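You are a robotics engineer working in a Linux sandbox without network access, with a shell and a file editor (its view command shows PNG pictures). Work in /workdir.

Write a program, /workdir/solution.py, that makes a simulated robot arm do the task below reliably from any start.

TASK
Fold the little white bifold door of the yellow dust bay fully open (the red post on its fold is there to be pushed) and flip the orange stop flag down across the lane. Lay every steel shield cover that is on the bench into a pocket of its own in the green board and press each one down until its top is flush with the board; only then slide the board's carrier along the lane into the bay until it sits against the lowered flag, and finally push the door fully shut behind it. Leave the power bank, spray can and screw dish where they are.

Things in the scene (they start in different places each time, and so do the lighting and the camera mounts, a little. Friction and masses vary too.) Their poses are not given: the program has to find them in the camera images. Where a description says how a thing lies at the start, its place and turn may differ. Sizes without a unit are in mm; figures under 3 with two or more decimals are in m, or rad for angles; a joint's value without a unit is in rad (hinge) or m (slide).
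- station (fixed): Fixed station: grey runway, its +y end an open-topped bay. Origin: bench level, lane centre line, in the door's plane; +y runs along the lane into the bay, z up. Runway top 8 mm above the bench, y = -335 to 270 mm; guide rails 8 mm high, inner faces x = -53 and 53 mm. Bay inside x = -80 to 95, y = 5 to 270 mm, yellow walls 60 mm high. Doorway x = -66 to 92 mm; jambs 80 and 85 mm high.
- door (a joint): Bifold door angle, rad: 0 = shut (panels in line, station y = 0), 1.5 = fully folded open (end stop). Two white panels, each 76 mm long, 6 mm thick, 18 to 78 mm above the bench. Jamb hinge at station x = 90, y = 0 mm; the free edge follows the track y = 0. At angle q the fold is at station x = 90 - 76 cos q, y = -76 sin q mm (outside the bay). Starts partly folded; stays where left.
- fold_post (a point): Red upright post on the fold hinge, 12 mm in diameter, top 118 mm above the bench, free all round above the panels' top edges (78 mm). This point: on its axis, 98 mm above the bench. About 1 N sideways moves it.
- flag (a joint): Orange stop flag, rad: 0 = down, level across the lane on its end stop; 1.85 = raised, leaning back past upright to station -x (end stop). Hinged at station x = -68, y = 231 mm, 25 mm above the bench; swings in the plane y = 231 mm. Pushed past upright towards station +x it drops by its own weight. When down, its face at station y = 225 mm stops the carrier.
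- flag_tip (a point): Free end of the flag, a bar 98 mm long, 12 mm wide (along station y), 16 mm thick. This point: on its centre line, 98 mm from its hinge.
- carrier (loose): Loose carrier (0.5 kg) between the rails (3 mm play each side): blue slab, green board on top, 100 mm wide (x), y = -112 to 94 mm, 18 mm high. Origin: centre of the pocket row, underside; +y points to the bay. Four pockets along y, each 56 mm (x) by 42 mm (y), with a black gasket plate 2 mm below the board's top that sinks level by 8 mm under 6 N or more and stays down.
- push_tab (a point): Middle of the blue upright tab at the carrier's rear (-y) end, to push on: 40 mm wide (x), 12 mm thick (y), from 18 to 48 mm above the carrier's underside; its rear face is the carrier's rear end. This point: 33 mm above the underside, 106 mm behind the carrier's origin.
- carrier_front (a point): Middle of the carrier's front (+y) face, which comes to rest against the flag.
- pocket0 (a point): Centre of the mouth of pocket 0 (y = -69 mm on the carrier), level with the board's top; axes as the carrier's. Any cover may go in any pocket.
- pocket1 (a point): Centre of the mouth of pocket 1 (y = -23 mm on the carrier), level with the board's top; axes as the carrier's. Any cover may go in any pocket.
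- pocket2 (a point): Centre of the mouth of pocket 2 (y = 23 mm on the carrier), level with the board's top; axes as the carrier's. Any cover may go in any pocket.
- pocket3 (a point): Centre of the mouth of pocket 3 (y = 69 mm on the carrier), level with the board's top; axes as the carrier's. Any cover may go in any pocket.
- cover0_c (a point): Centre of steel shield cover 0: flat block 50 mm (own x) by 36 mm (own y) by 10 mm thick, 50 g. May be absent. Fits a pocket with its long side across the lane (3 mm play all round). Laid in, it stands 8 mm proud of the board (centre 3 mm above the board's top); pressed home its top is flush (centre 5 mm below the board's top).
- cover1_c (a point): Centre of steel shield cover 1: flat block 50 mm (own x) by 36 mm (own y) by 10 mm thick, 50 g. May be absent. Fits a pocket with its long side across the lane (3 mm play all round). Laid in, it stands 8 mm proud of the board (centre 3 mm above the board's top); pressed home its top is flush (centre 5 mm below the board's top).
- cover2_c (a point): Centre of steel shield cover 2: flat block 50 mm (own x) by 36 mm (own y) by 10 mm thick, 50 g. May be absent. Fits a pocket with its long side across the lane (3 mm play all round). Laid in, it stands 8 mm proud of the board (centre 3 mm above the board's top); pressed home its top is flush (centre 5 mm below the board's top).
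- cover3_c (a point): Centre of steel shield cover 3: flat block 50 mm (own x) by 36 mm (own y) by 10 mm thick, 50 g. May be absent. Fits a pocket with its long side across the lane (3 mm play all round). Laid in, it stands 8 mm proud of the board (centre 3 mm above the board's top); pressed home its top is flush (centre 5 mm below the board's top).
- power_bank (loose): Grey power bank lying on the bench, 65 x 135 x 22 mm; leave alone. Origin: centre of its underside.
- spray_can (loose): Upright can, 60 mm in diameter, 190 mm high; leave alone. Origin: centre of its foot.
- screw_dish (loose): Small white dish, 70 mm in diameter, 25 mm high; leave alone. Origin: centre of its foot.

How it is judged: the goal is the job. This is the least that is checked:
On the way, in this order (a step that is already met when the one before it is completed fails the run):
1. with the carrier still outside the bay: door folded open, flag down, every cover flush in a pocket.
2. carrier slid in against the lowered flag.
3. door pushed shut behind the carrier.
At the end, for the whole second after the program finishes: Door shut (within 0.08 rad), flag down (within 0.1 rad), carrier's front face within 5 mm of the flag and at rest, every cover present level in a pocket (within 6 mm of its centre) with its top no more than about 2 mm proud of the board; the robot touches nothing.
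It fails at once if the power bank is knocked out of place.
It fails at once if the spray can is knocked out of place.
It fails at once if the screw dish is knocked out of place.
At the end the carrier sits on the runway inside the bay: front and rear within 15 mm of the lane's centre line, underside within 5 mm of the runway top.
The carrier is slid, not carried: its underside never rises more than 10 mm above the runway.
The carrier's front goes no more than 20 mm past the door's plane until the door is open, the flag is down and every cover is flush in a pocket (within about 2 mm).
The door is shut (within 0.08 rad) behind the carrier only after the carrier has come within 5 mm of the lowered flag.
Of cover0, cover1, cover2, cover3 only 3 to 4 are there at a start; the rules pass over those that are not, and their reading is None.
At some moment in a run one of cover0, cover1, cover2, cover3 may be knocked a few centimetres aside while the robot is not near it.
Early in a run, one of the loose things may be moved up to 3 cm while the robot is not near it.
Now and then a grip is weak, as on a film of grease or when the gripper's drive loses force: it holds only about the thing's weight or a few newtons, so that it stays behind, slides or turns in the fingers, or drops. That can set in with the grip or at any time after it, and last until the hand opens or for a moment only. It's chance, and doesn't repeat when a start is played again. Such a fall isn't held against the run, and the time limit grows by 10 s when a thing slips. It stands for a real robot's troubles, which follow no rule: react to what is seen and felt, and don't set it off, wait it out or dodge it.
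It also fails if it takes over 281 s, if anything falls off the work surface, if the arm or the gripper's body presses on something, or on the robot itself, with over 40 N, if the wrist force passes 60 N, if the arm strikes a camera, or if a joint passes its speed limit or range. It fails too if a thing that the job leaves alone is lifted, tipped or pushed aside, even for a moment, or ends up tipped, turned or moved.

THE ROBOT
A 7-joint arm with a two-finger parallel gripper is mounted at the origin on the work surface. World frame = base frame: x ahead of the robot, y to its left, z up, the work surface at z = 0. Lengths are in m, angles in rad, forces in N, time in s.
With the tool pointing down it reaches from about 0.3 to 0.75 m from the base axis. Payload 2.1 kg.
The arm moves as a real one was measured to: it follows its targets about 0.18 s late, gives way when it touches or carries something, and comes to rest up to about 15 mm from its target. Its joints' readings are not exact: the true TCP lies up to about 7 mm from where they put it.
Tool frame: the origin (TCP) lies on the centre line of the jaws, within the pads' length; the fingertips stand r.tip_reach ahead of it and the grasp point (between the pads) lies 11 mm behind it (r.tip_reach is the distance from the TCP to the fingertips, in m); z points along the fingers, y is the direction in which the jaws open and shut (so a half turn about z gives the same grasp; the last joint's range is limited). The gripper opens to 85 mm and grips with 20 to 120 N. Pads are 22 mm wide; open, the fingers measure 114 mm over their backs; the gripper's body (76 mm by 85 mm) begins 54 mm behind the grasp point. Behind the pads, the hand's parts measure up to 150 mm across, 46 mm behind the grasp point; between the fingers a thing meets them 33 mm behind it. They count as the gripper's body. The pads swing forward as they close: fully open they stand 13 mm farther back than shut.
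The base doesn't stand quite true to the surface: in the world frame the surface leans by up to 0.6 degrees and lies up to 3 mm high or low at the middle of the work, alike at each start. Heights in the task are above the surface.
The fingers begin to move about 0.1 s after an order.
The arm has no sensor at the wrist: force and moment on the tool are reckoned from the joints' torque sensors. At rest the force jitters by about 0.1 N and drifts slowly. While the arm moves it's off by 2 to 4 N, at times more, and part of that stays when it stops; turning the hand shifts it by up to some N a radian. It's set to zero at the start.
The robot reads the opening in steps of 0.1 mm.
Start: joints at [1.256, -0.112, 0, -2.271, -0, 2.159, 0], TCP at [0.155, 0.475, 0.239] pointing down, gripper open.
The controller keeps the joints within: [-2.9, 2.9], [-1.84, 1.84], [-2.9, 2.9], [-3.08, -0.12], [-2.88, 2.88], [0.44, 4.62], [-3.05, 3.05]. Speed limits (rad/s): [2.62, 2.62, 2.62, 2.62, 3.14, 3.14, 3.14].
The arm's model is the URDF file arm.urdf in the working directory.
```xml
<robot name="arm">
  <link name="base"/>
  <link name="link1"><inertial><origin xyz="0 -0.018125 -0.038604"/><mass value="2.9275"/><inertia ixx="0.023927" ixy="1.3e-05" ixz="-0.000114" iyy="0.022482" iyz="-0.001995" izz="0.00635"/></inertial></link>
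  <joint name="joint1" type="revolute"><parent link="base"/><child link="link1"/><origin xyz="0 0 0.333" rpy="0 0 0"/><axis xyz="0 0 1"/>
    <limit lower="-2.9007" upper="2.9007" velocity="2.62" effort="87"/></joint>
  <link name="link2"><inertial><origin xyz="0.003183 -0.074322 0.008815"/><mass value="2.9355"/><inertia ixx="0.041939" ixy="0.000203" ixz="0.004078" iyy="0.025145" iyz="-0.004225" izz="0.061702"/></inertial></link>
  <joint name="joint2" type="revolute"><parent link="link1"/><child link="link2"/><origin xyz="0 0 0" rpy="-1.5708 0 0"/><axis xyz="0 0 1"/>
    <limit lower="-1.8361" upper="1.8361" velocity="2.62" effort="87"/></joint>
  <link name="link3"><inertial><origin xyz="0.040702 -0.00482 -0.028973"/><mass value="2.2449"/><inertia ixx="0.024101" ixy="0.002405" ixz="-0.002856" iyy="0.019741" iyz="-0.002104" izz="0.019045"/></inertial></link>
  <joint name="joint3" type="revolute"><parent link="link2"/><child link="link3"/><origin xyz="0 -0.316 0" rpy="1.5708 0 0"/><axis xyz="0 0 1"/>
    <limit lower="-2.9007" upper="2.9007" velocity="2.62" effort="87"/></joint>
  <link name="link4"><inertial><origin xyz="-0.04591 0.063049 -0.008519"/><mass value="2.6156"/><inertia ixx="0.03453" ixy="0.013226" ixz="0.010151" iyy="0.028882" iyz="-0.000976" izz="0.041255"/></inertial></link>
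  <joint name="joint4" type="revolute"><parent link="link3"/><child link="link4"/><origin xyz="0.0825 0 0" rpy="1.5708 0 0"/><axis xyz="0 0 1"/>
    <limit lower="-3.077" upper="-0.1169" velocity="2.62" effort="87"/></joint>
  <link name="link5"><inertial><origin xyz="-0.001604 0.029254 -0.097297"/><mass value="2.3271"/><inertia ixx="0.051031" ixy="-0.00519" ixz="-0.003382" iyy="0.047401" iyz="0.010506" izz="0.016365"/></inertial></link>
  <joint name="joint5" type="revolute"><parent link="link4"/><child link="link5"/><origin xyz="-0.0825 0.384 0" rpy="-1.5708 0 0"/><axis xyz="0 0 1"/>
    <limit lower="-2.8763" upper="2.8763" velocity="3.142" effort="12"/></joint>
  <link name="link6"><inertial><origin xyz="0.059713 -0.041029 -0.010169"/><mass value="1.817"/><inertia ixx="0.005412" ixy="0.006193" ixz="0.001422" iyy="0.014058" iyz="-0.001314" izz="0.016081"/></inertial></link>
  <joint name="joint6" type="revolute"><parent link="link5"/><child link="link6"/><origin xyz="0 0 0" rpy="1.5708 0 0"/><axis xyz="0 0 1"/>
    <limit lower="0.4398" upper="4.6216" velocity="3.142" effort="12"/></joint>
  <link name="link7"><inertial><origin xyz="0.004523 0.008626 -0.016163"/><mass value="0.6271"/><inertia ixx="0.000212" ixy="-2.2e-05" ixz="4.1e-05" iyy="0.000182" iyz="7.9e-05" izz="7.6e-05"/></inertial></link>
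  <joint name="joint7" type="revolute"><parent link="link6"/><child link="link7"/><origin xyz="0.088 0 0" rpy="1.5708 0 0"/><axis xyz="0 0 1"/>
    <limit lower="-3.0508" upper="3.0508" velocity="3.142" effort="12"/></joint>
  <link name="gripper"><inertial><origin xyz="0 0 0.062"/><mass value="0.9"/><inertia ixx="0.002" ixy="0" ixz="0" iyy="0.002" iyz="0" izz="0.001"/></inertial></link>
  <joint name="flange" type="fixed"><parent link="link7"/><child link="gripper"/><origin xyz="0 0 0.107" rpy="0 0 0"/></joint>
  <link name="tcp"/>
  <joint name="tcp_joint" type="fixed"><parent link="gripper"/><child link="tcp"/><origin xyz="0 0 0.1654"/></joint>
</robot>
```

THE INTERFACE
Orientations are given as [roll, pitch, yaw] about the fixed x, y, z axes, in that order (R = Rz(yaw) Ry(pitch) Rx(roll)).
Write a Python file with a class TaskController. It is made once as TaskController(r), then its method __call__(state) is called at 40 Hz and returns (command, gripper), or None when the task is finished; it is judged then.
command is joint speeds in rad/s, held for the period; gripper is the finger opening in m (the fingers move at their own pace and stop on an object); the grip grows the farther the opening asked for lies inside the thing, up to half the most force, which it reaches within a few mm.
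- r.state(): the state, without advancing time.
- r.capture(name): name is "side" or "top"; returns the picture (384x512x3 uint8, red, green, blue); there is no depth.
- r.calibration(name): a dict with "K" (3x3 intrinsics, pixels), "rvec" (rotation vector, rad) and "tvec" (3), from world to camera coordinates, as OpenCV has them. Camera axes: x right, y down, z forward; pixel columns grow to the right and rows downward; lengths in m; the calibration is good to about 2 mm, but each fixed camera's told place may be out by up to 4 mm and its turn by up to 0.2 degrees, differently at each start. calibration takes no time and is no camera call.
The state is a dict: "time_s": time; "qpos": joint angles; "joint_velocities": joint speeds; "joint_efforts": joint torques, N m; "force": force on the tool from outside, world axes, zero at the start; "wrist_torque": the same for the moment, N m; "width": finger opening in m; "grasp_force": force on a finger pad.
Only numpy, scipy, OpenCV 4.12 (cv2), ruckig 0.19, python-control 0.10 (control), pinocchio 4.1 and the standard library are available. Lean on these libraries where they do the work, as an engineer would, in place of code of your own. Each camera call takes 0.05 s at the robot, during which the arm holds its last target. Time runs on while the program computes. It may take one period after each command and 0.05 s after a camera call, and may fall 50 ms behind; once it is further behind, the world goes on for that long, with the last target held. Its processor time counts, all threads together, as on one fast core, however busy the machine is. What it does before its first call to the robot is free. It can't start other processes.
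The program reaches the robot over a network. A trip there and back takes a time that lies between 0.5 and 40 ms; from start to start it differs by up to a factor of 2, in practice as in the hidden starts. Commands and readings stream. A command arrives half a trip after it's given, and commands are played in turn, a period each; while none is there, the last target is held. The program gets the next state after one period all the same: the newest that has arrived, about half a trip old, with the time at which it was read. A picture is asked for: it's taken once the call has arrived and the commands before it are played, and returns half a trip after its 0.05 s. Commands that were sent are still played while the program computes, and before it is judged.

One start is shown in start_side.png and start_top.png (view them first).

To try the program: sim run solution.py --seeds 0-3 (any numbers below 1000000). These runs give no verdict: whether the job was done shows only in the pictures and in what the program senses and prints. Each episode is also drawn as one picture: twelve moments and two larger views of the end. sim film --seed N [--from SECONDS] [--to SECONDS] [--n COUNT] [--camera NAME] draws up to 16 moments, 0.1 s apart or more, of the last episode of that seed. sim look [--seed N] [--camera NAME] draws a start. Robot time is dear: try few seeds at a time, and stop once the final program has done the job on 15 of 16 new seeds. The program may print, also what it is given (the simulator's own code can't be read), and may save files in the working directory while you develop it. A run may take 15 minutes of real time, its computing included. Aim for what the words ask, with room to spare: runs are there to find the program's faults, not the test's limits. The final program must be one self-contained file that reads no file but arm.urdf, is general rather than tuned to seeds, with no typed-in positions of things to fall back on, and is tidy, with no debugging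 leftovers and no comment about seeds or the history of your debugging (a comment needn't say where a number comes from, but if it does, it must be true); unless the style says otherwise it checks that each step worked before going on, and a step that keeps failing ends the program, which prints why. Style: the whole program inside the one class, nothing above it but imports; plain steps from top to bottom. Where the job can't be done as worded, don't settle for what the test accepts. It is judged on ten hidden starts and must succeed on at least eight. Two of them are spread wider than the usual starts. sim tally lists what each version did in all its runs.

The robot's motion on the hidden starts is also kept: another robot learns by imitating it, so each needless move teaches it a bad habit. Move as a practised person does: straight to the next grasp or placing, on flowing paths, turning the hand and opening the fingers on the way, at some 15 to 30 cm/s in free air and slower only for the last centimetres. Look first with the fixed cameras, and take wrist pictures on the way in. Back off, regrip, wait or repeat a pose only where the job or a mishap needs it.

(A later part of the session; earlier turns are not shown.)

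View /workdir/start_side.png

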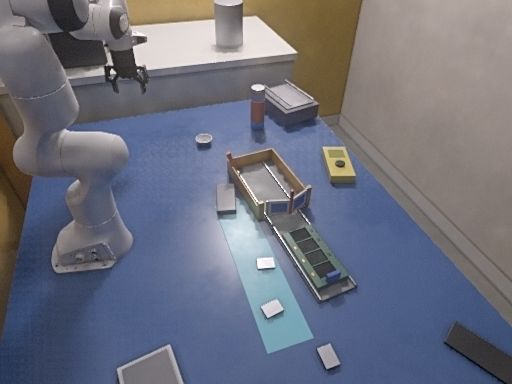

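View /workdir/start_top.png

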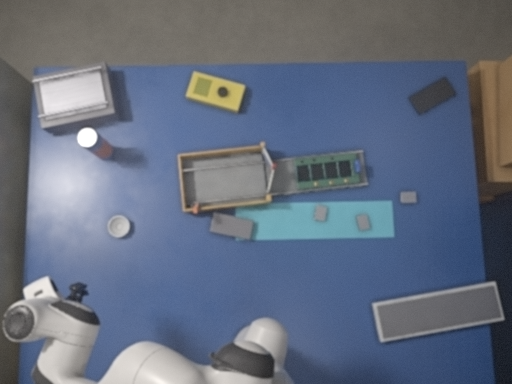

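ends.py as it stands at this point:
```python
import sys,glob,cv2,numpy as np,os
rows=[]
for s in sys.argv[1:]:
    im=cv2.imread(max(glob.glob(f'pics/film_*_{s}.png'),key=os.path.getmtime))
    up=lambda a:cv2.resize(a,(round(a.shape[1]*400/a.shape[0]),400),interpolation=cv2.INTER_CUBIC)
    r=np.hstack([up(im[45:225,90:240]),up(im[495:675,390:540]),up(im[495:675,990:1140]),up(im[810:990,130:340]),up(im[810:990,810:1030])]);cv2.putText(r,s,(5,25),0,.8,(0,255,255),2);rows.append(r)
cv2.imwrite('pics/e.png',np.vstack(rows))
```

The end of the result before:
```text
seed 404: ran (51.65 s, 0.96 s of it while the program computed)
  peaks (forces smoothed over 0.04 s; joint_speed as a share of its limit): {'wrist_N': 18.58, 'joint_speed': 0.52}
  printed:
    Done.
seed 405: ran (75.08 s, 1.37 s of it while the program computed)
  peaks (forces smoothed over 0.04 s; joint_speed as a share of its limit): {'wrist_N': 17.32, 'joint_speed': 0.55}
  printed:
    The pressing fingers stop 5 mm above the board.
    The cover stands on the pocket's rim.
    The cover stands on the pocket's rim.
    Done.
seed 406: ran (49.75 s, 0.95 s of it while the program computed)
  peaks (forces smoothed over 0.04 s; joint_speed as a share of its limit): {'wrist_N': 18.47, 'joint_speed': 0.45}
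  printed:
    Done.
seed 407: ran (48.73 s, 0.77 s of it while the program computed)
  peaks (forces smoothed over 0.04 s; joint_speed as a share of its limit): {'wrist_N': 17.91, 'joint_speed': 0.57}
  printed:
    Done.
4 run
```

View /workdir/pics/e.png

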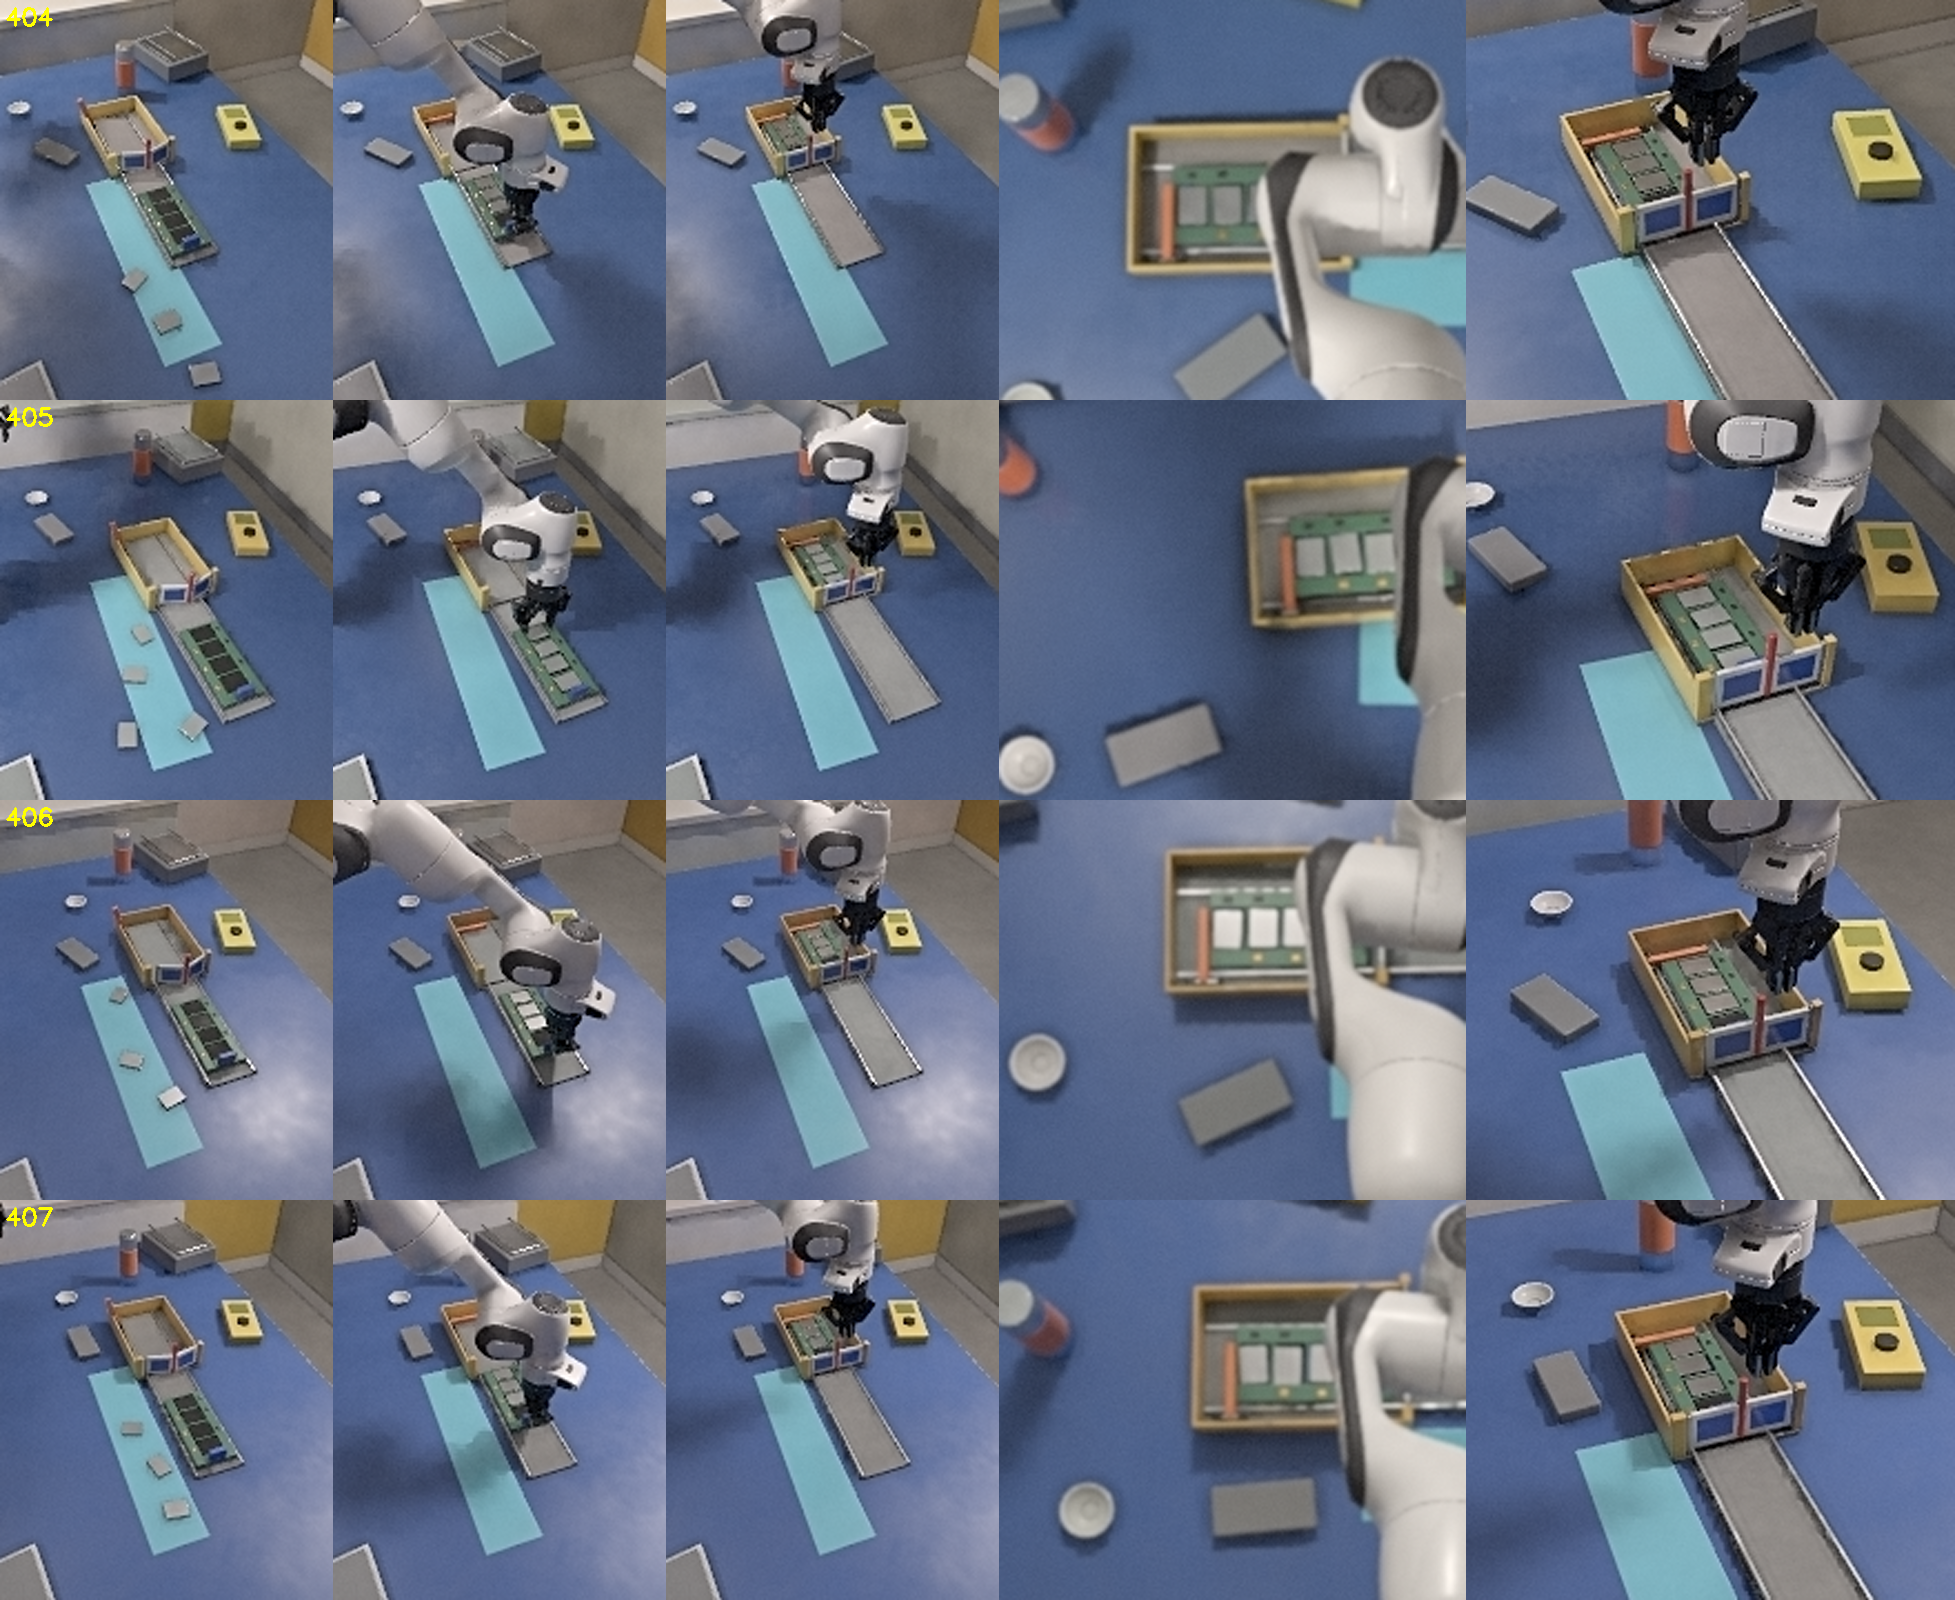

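```bash
cd /workdir && sim film --seed 405 --from 44 --to 66 --n 4 --camera side; sim run solution.py --seeds 408-411 | grep -v drawn; python3 ends.py 408 409 410 411; cp $(ls -t pics/part_*_405.png | head -1) pics/p405.png
```

View /workdir/pics/e.png

View /workdir/pics/p405.png

```text
picture: /workdir/pics/part_7_405.png
seed 408: ran (51.03 s, 0.87 s of it while the program computed)
  peaks (forces smoothed over 0.04 s; joint_speed as a share of its limit): {'wrist_N': 18.03, 'joint_speed': 0.46}
  printed:
    Done.
seed 409: ran (59.22 s, 0.86 s of it while the program computed)
  peaks (forces smoothed over 0.04 s; joint_speed as a share of its limit): {'wrist_N': 17.98, 'joint_speed': 0.52}
  printed:
    Done.
seed 410: ran (49.33 s, 0.88 s of it while the program computed)
  peaks (forces smoothed over 0.04 s; joint_speed as a share of its limit): {'wrist_N': 18.11, 'joint_speed': 0.52}
  printed:
    Done.
seed 411: ran (51.66 s, 0.96 s of it while the program computed)
  peaks (forces smoothed over 0.04 s; joint_speed as a share of its limit): {'wrist_N': 18.53, 'joint_speed': 0.53}
  printed:
    Done.
4 run
```

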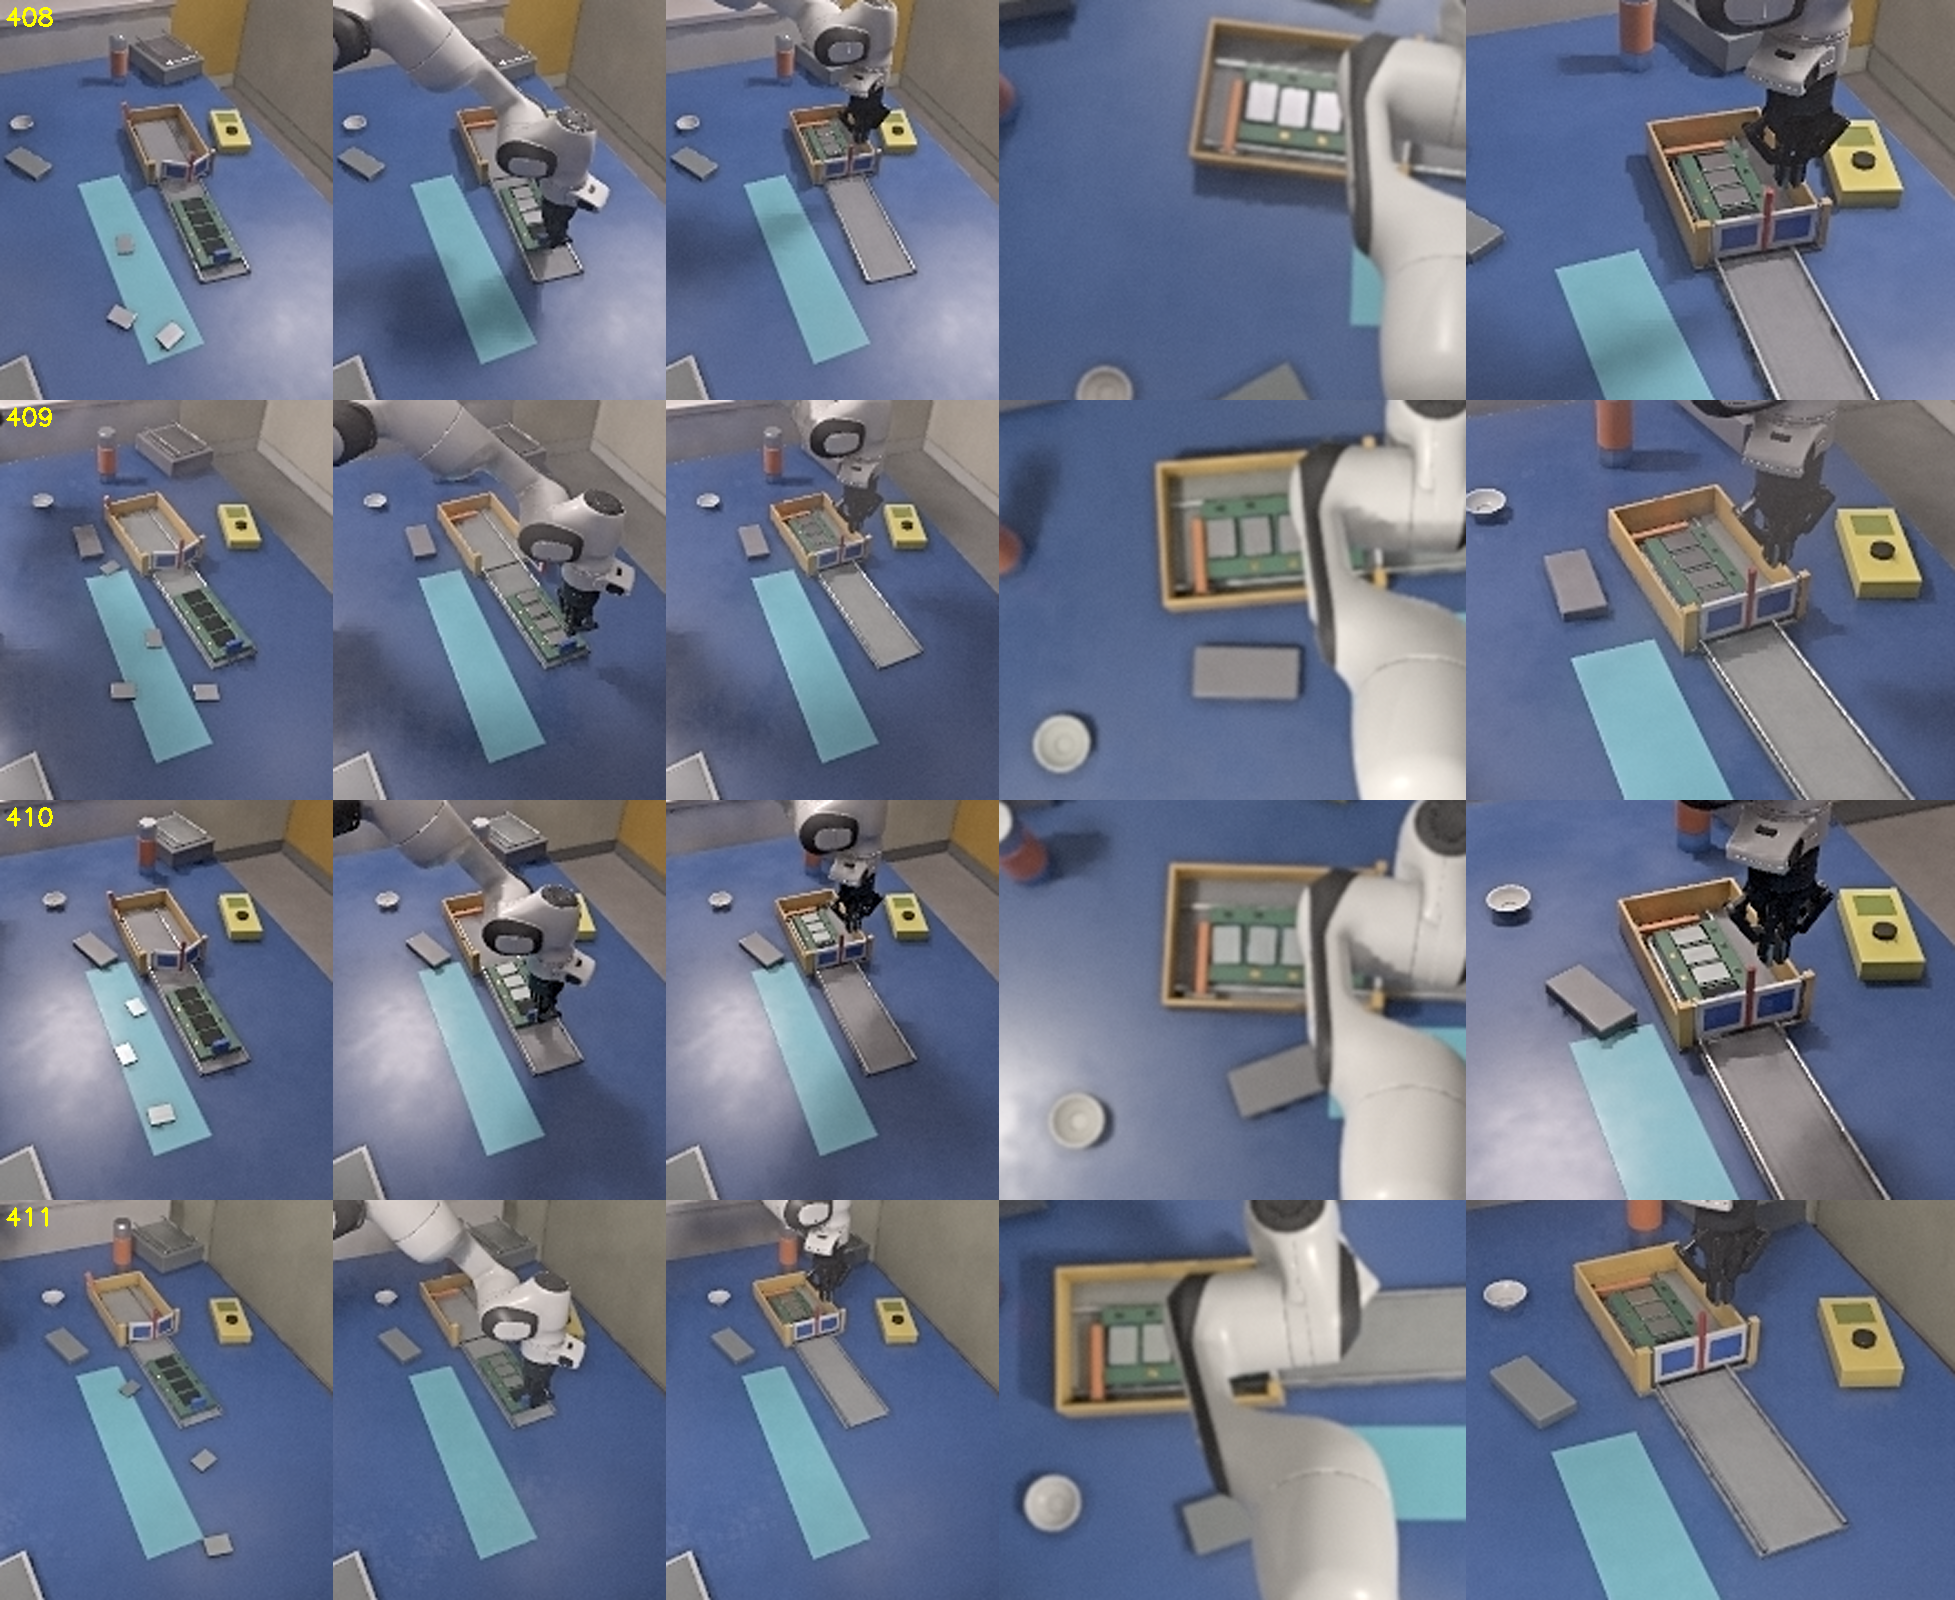

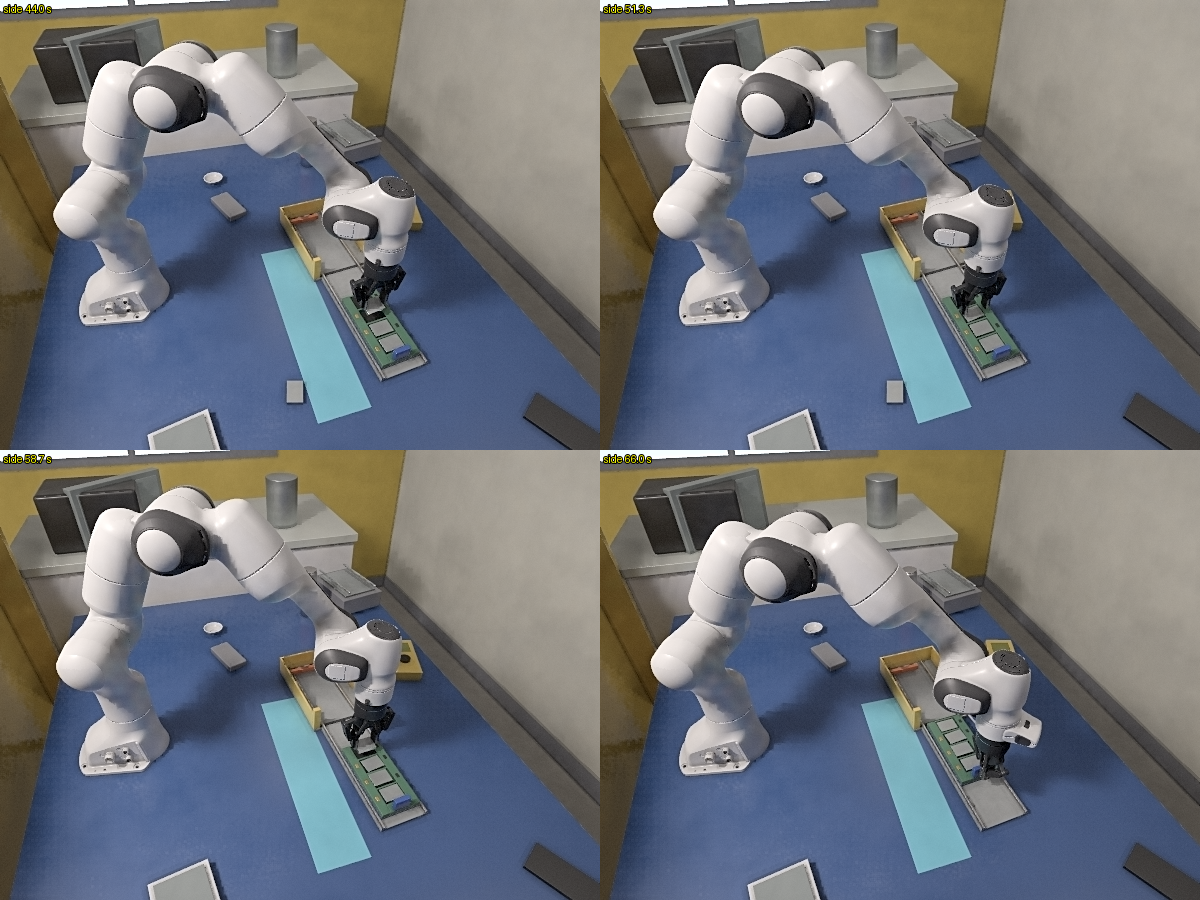

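```bash
cd /workdir && sim run solution.py --seeds 412-415 | grep -v drawn; python3 ends.py 412 413 414 415
```

View /workdir/pics/e.png

```text
seed 412: ran (59.66 s, 1.16 s of it while the program computed)
  peaks (forces smoothed over 0.04 s; joint_speed as a share of its limit): {'wrist_N': 18.0, 'joint_speed': 0.54}
  printed:
    Done.
seed 413: ran (61.37 s, 0.75 s of it while the program computed)
  peaks (forces smoothed over 0.04 s; joint_speed as a share of its limit): {'wrist_N': 18.78, 'joint_speed': 0.58}
  printed:
    The cover stands on the pocket's rim.
    Done.
seed 414: ran (49.66 s, 0.93 s of it while the program computed)
  peaks (forces smoothed over 0.04 s; joint_speed as a share of its limit): {'wrist_N': 18.48, 'joint_speed': 0.49}
  printed:
    Done.
seed 415: ran (51.22 s, 0.67 s of it while the program computed)
  peaks (forces smoothed over 0.04 s; joint_speed as a share of its limit): {'wrist_N': 17.73, 'joint_speed': 0.51}
  printed:
    Done.
4 run
```

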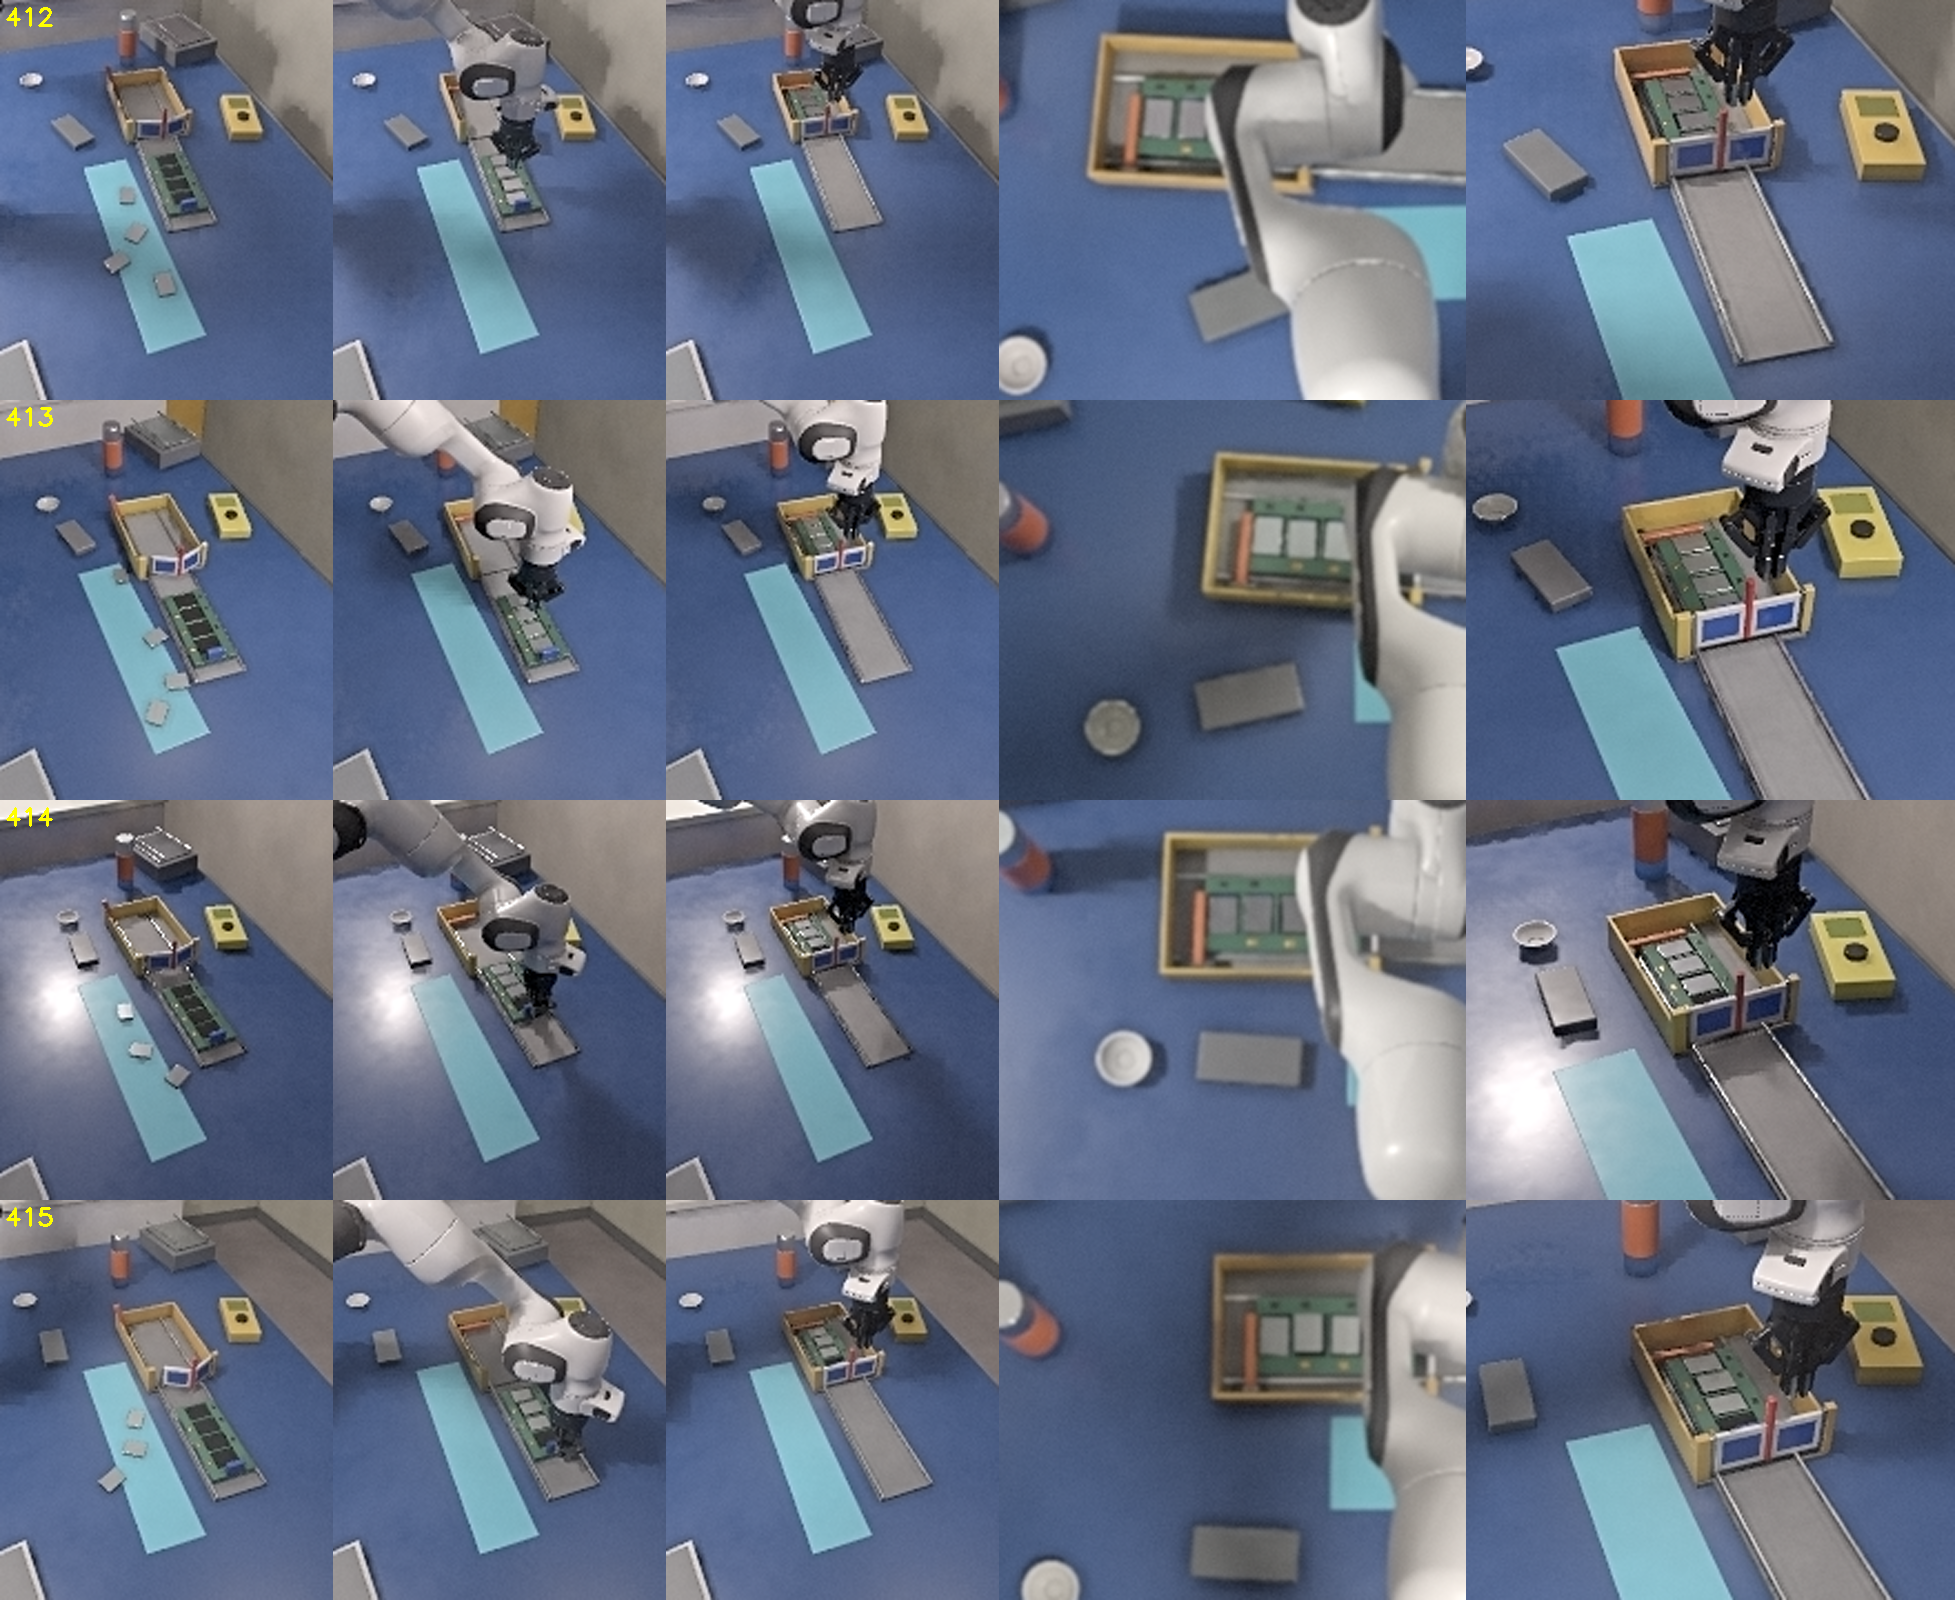

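```bash
cd /workdir && sim film --seed 415 --from 39 --to 51 --n 4 --camera side; python3 - <<'EOF'
import cv2,glob,os,numpy as np
im=cv2.imread(max(glob.glob('pics/part_*_415.png'),key=os.path.getmtime))
o=[cv2.resize(im[y+y0:y+y0+120,x+280:x+420],None,fx=3.4,fy=3.4,interpolation=cv2.INTER_CUBIC) for y,x,y0 in((0,0,250),(0,600,220),(450,0,170),(450,600,170))]
r=np.hstack(o)
e=np.hstack([cv2.resize(cv2.imread(f'pics/film_95_{s}.png')[780:1080,780:1080],(r.shape[1]//3,)*2,interpolation=cv2.INTER_CUBIC) for s in (300,301,303)])
cv2.imwrite('pics/e.png',np.vstack([r[:,:e.shape[1]],e]))
EOF
sim tally | tail -25; grep -n '#' solution.py | grep -iE 'seed|debug|todo'; grep -nE 'note\(|pickle|open\(' solution.py; wc -l solution.py
```

View /workdir/pics/e.png

```text
picture: /workdir/pics/part_8_415.png
versions 1-11: 78 runs
version 12, dev.py: 1 runs, on seeds 101; peak wrist force 17 N, highest fall 0 mm, largest shift of a thing to be left alone 0 mm
version 13, dev.py: 1 runs, on seeds 104; peak wrist force 15 N, highest fall 6 mm, largest shift of a thing to be left alone 0 mm
version 14, dev.py: 1 runs, on seeds 104; peak wrist force 19 N, highest fall 8 mm, largest shift of a thing to be left alone 0 mm
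version 15, dev.py: 1 runs, on seeds 129; peak wrist force 22 N, highest fall 1 mm, largest shift of a thing to be left alone 0 mm
version 16, solution.py: 8 runs, on seeds 200-207; peak wrist force 19 N, highest fall 81 mm, largest shift of a thing to be left alone 0 mm
version 17, dev.py: 1 runs, on seeds 206; peak wrist force 18 N, highest fall 0 mm, largest shift of a thing to be left alone 0 mm
version 18, solution.py: 4 runs, on seeds 300-303; peak wrist force 20 N, highest fall 1 mm, largest shift of a thing to be left alone 0 mm
version 19, dev.py: 1 runs, on seeds 302; peak wrist force 16 N, highest fall 0 mm, largest shift of a thing to be left alone 0 mm
version 20, dev.py: 3 runs, on seeds 300,302-303; peak wrist force 18 N, highest fall 0 mm, largest shift of a thing to be left alone 0 mm
version 21, dev.py: 1 runs, on seeds 302; peak wrist force 19 N, highest fall 0 mm, largest shift of a thing to be left alone 0 mm
version 22, dev.py: 1 runs, on seeds 302; peak wrist force 39 N, highest fall 2 mm, largest shift of a thing to be left alone 0 mm
version 23, solution.py as it stands: 16 runs, on seeds 400-415; peak wrist force 19 N, highest fall 1 mm, largest shift of a thing to be left alone 0 mm
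932 solution.py
```

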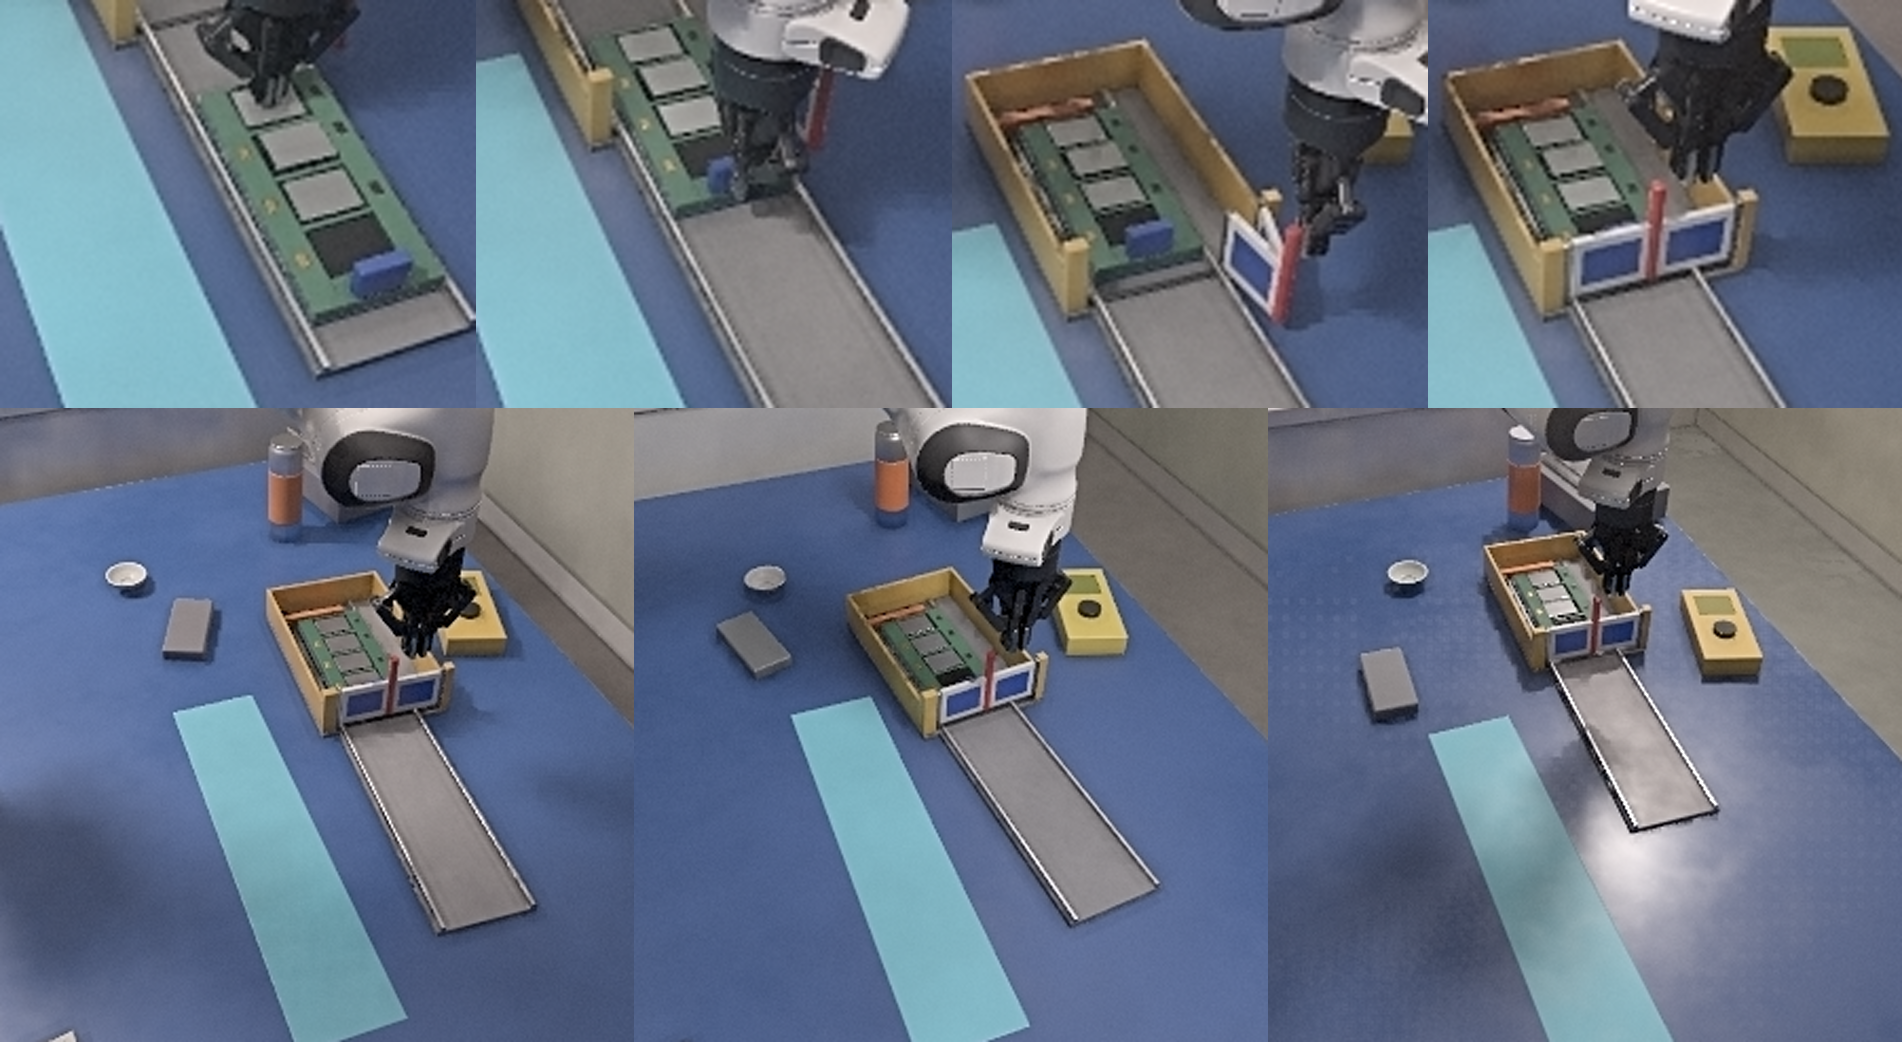

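```bash
cd /workdir && sim film --seed 415 --from 27 --to 40.5 --n 4 --camera side; sim film --seed 415 --from 31 --to 34 --n 1 --camera side;  sim film --seed 415 --from 51 --to 51.2 --n 1 --camera top; sim film --seed 415 --from 30.5 --to 33.5 --n 4 --camera side; python3 - <<'EOF'
import cv2,glob,os
for f in sorted(glob.glob('pics/part_*_415.png'),key=os.path.getmtime):print(f,cv2.imread(f).shape)
EOF
```

```text
picture: /workdir/pics/part_9_415.png
picture: /workdir/pics/part_10_415.png
picture: /workdir/pics/part_11_415.png
picture: /workdir/pics/part_12_415.png
pics/part_8_415.png (900, 1200, 3)
pics/part_9_415.png (900, 1200, 3)
pics/part_10_415.png (450, 1200, 3)
pics/part_11_415.png (450, 1200, 3)
pics/part_12_415.png (900, 1200, 3)
```

```bash
cd /workdir && python3 - <<'EOF'
import cv2,numpy as np
o=[]
for f in ('pics/part_12_415.png','pics/part_9_415.png'):
    im=cv2.imread(f)
    o.append(np.hstack([cv2.resize(im[y+260:y+340,x+325:x+405],None,fx=6,fy=6,interpolation=cv2.INTER_CUBIC) for y,x in((0,0),(0,600),(450,0),(450,600))]))
t=cv2.imread('pics/part_11_415.png');t=cv2.resize(t[160:240,205:305],None,fx=6,fy=6,interpolation=cv2.INTER_CUBIC)
a=cv2.imread('pics/part_8_415.png');a=cv2.resize(a[260:340,325:405],None,fx=6,fy=6,interpolation=cv2.INTER_CUBIC)
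r=np.zeros_like(o[0]);r[:,:600]=t;r[:,600:1080]=a
cv2.imwrite('pics/e.png',np.vstack(o+[r]))
EOF
```

View /workdir/pics/e.png

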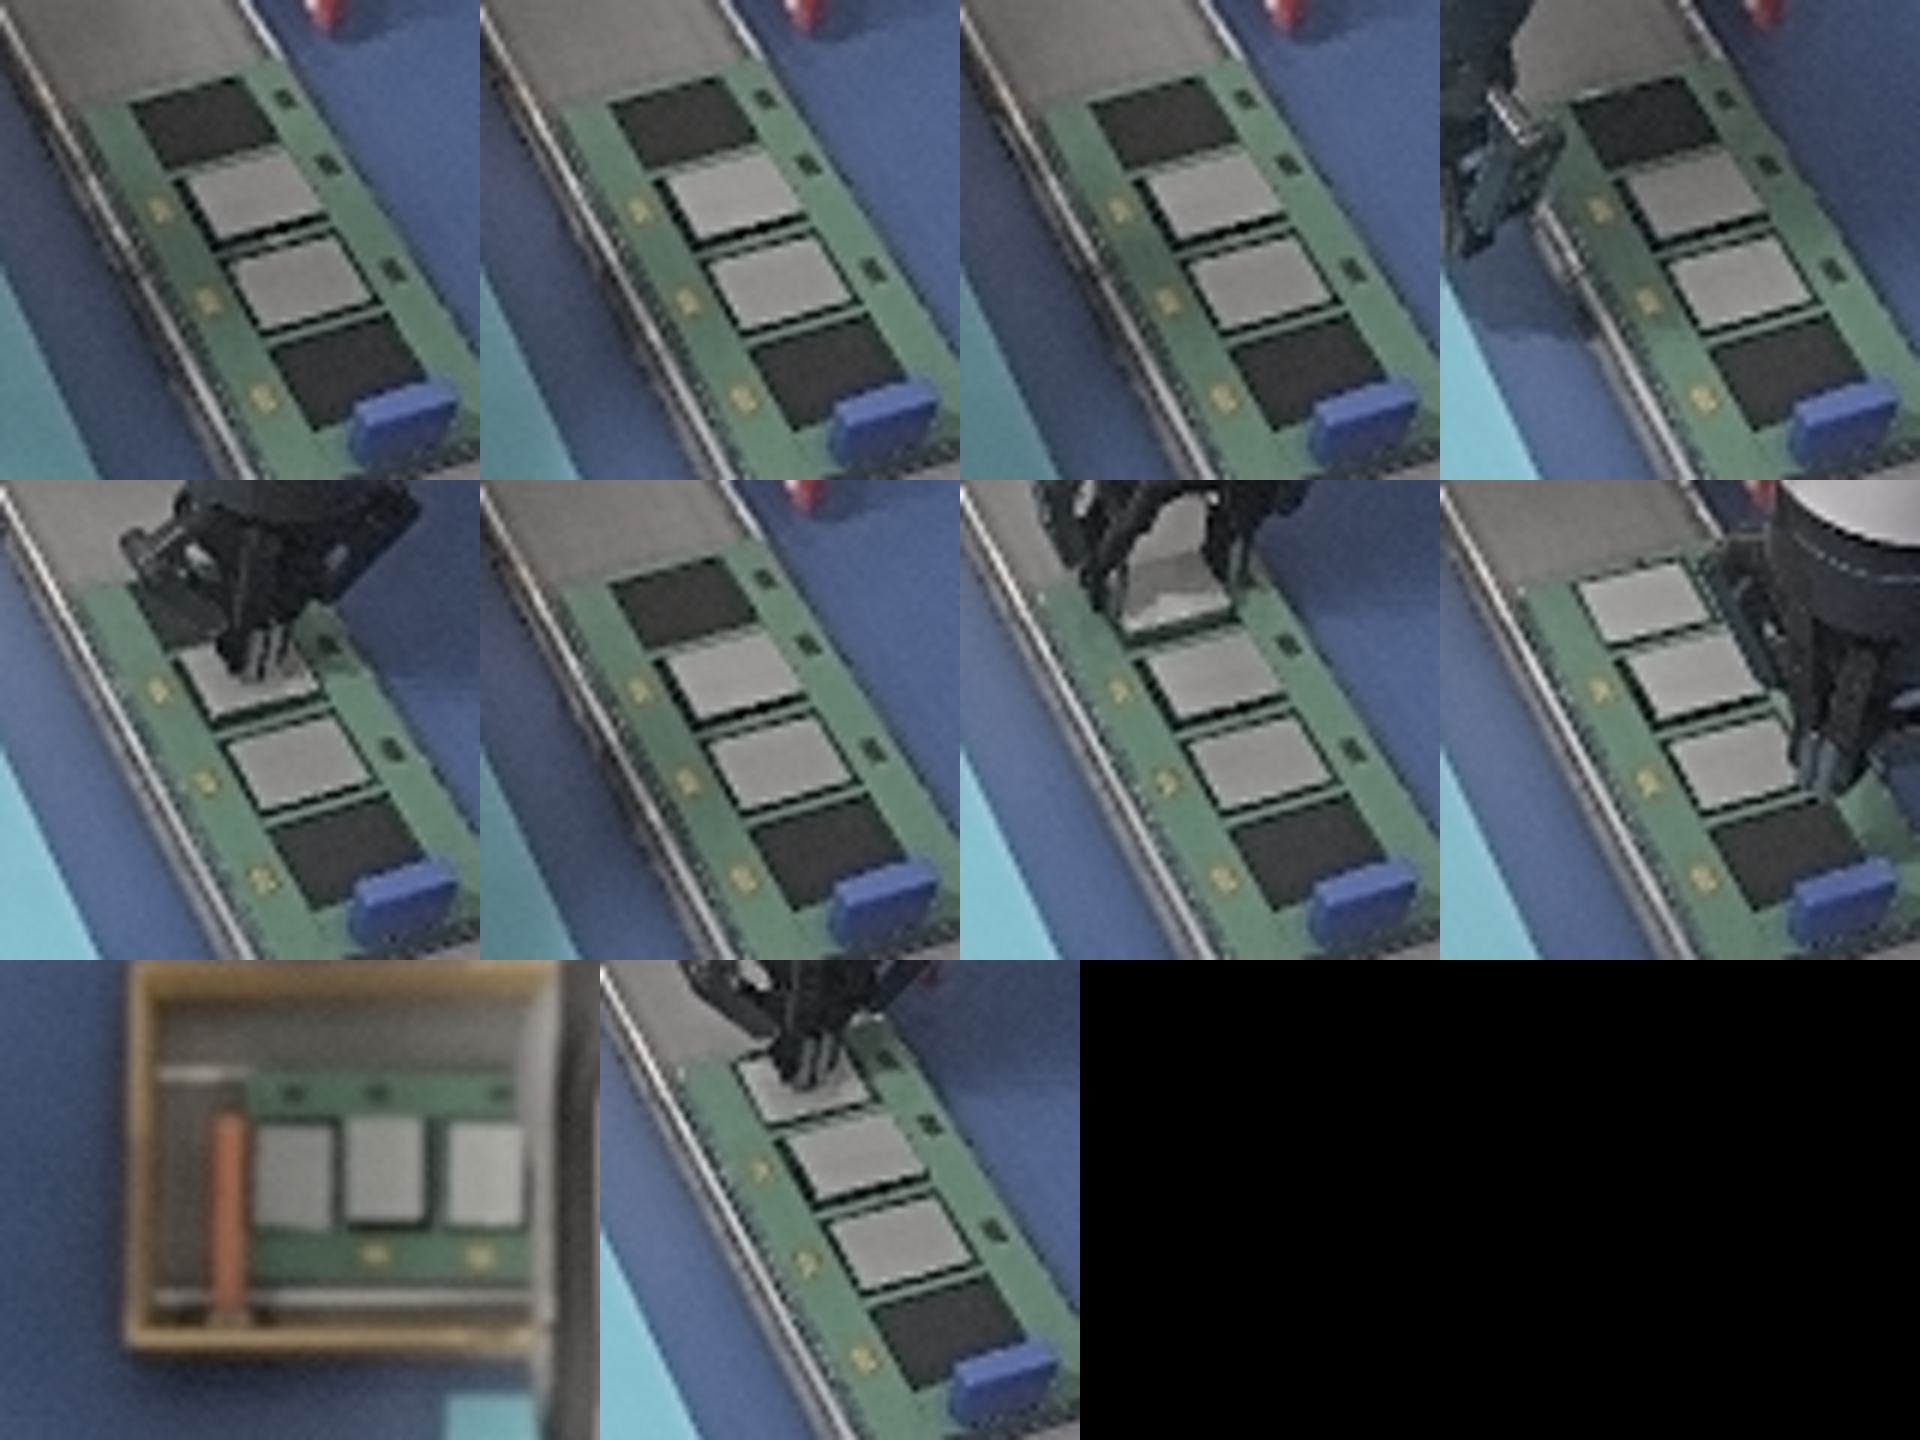

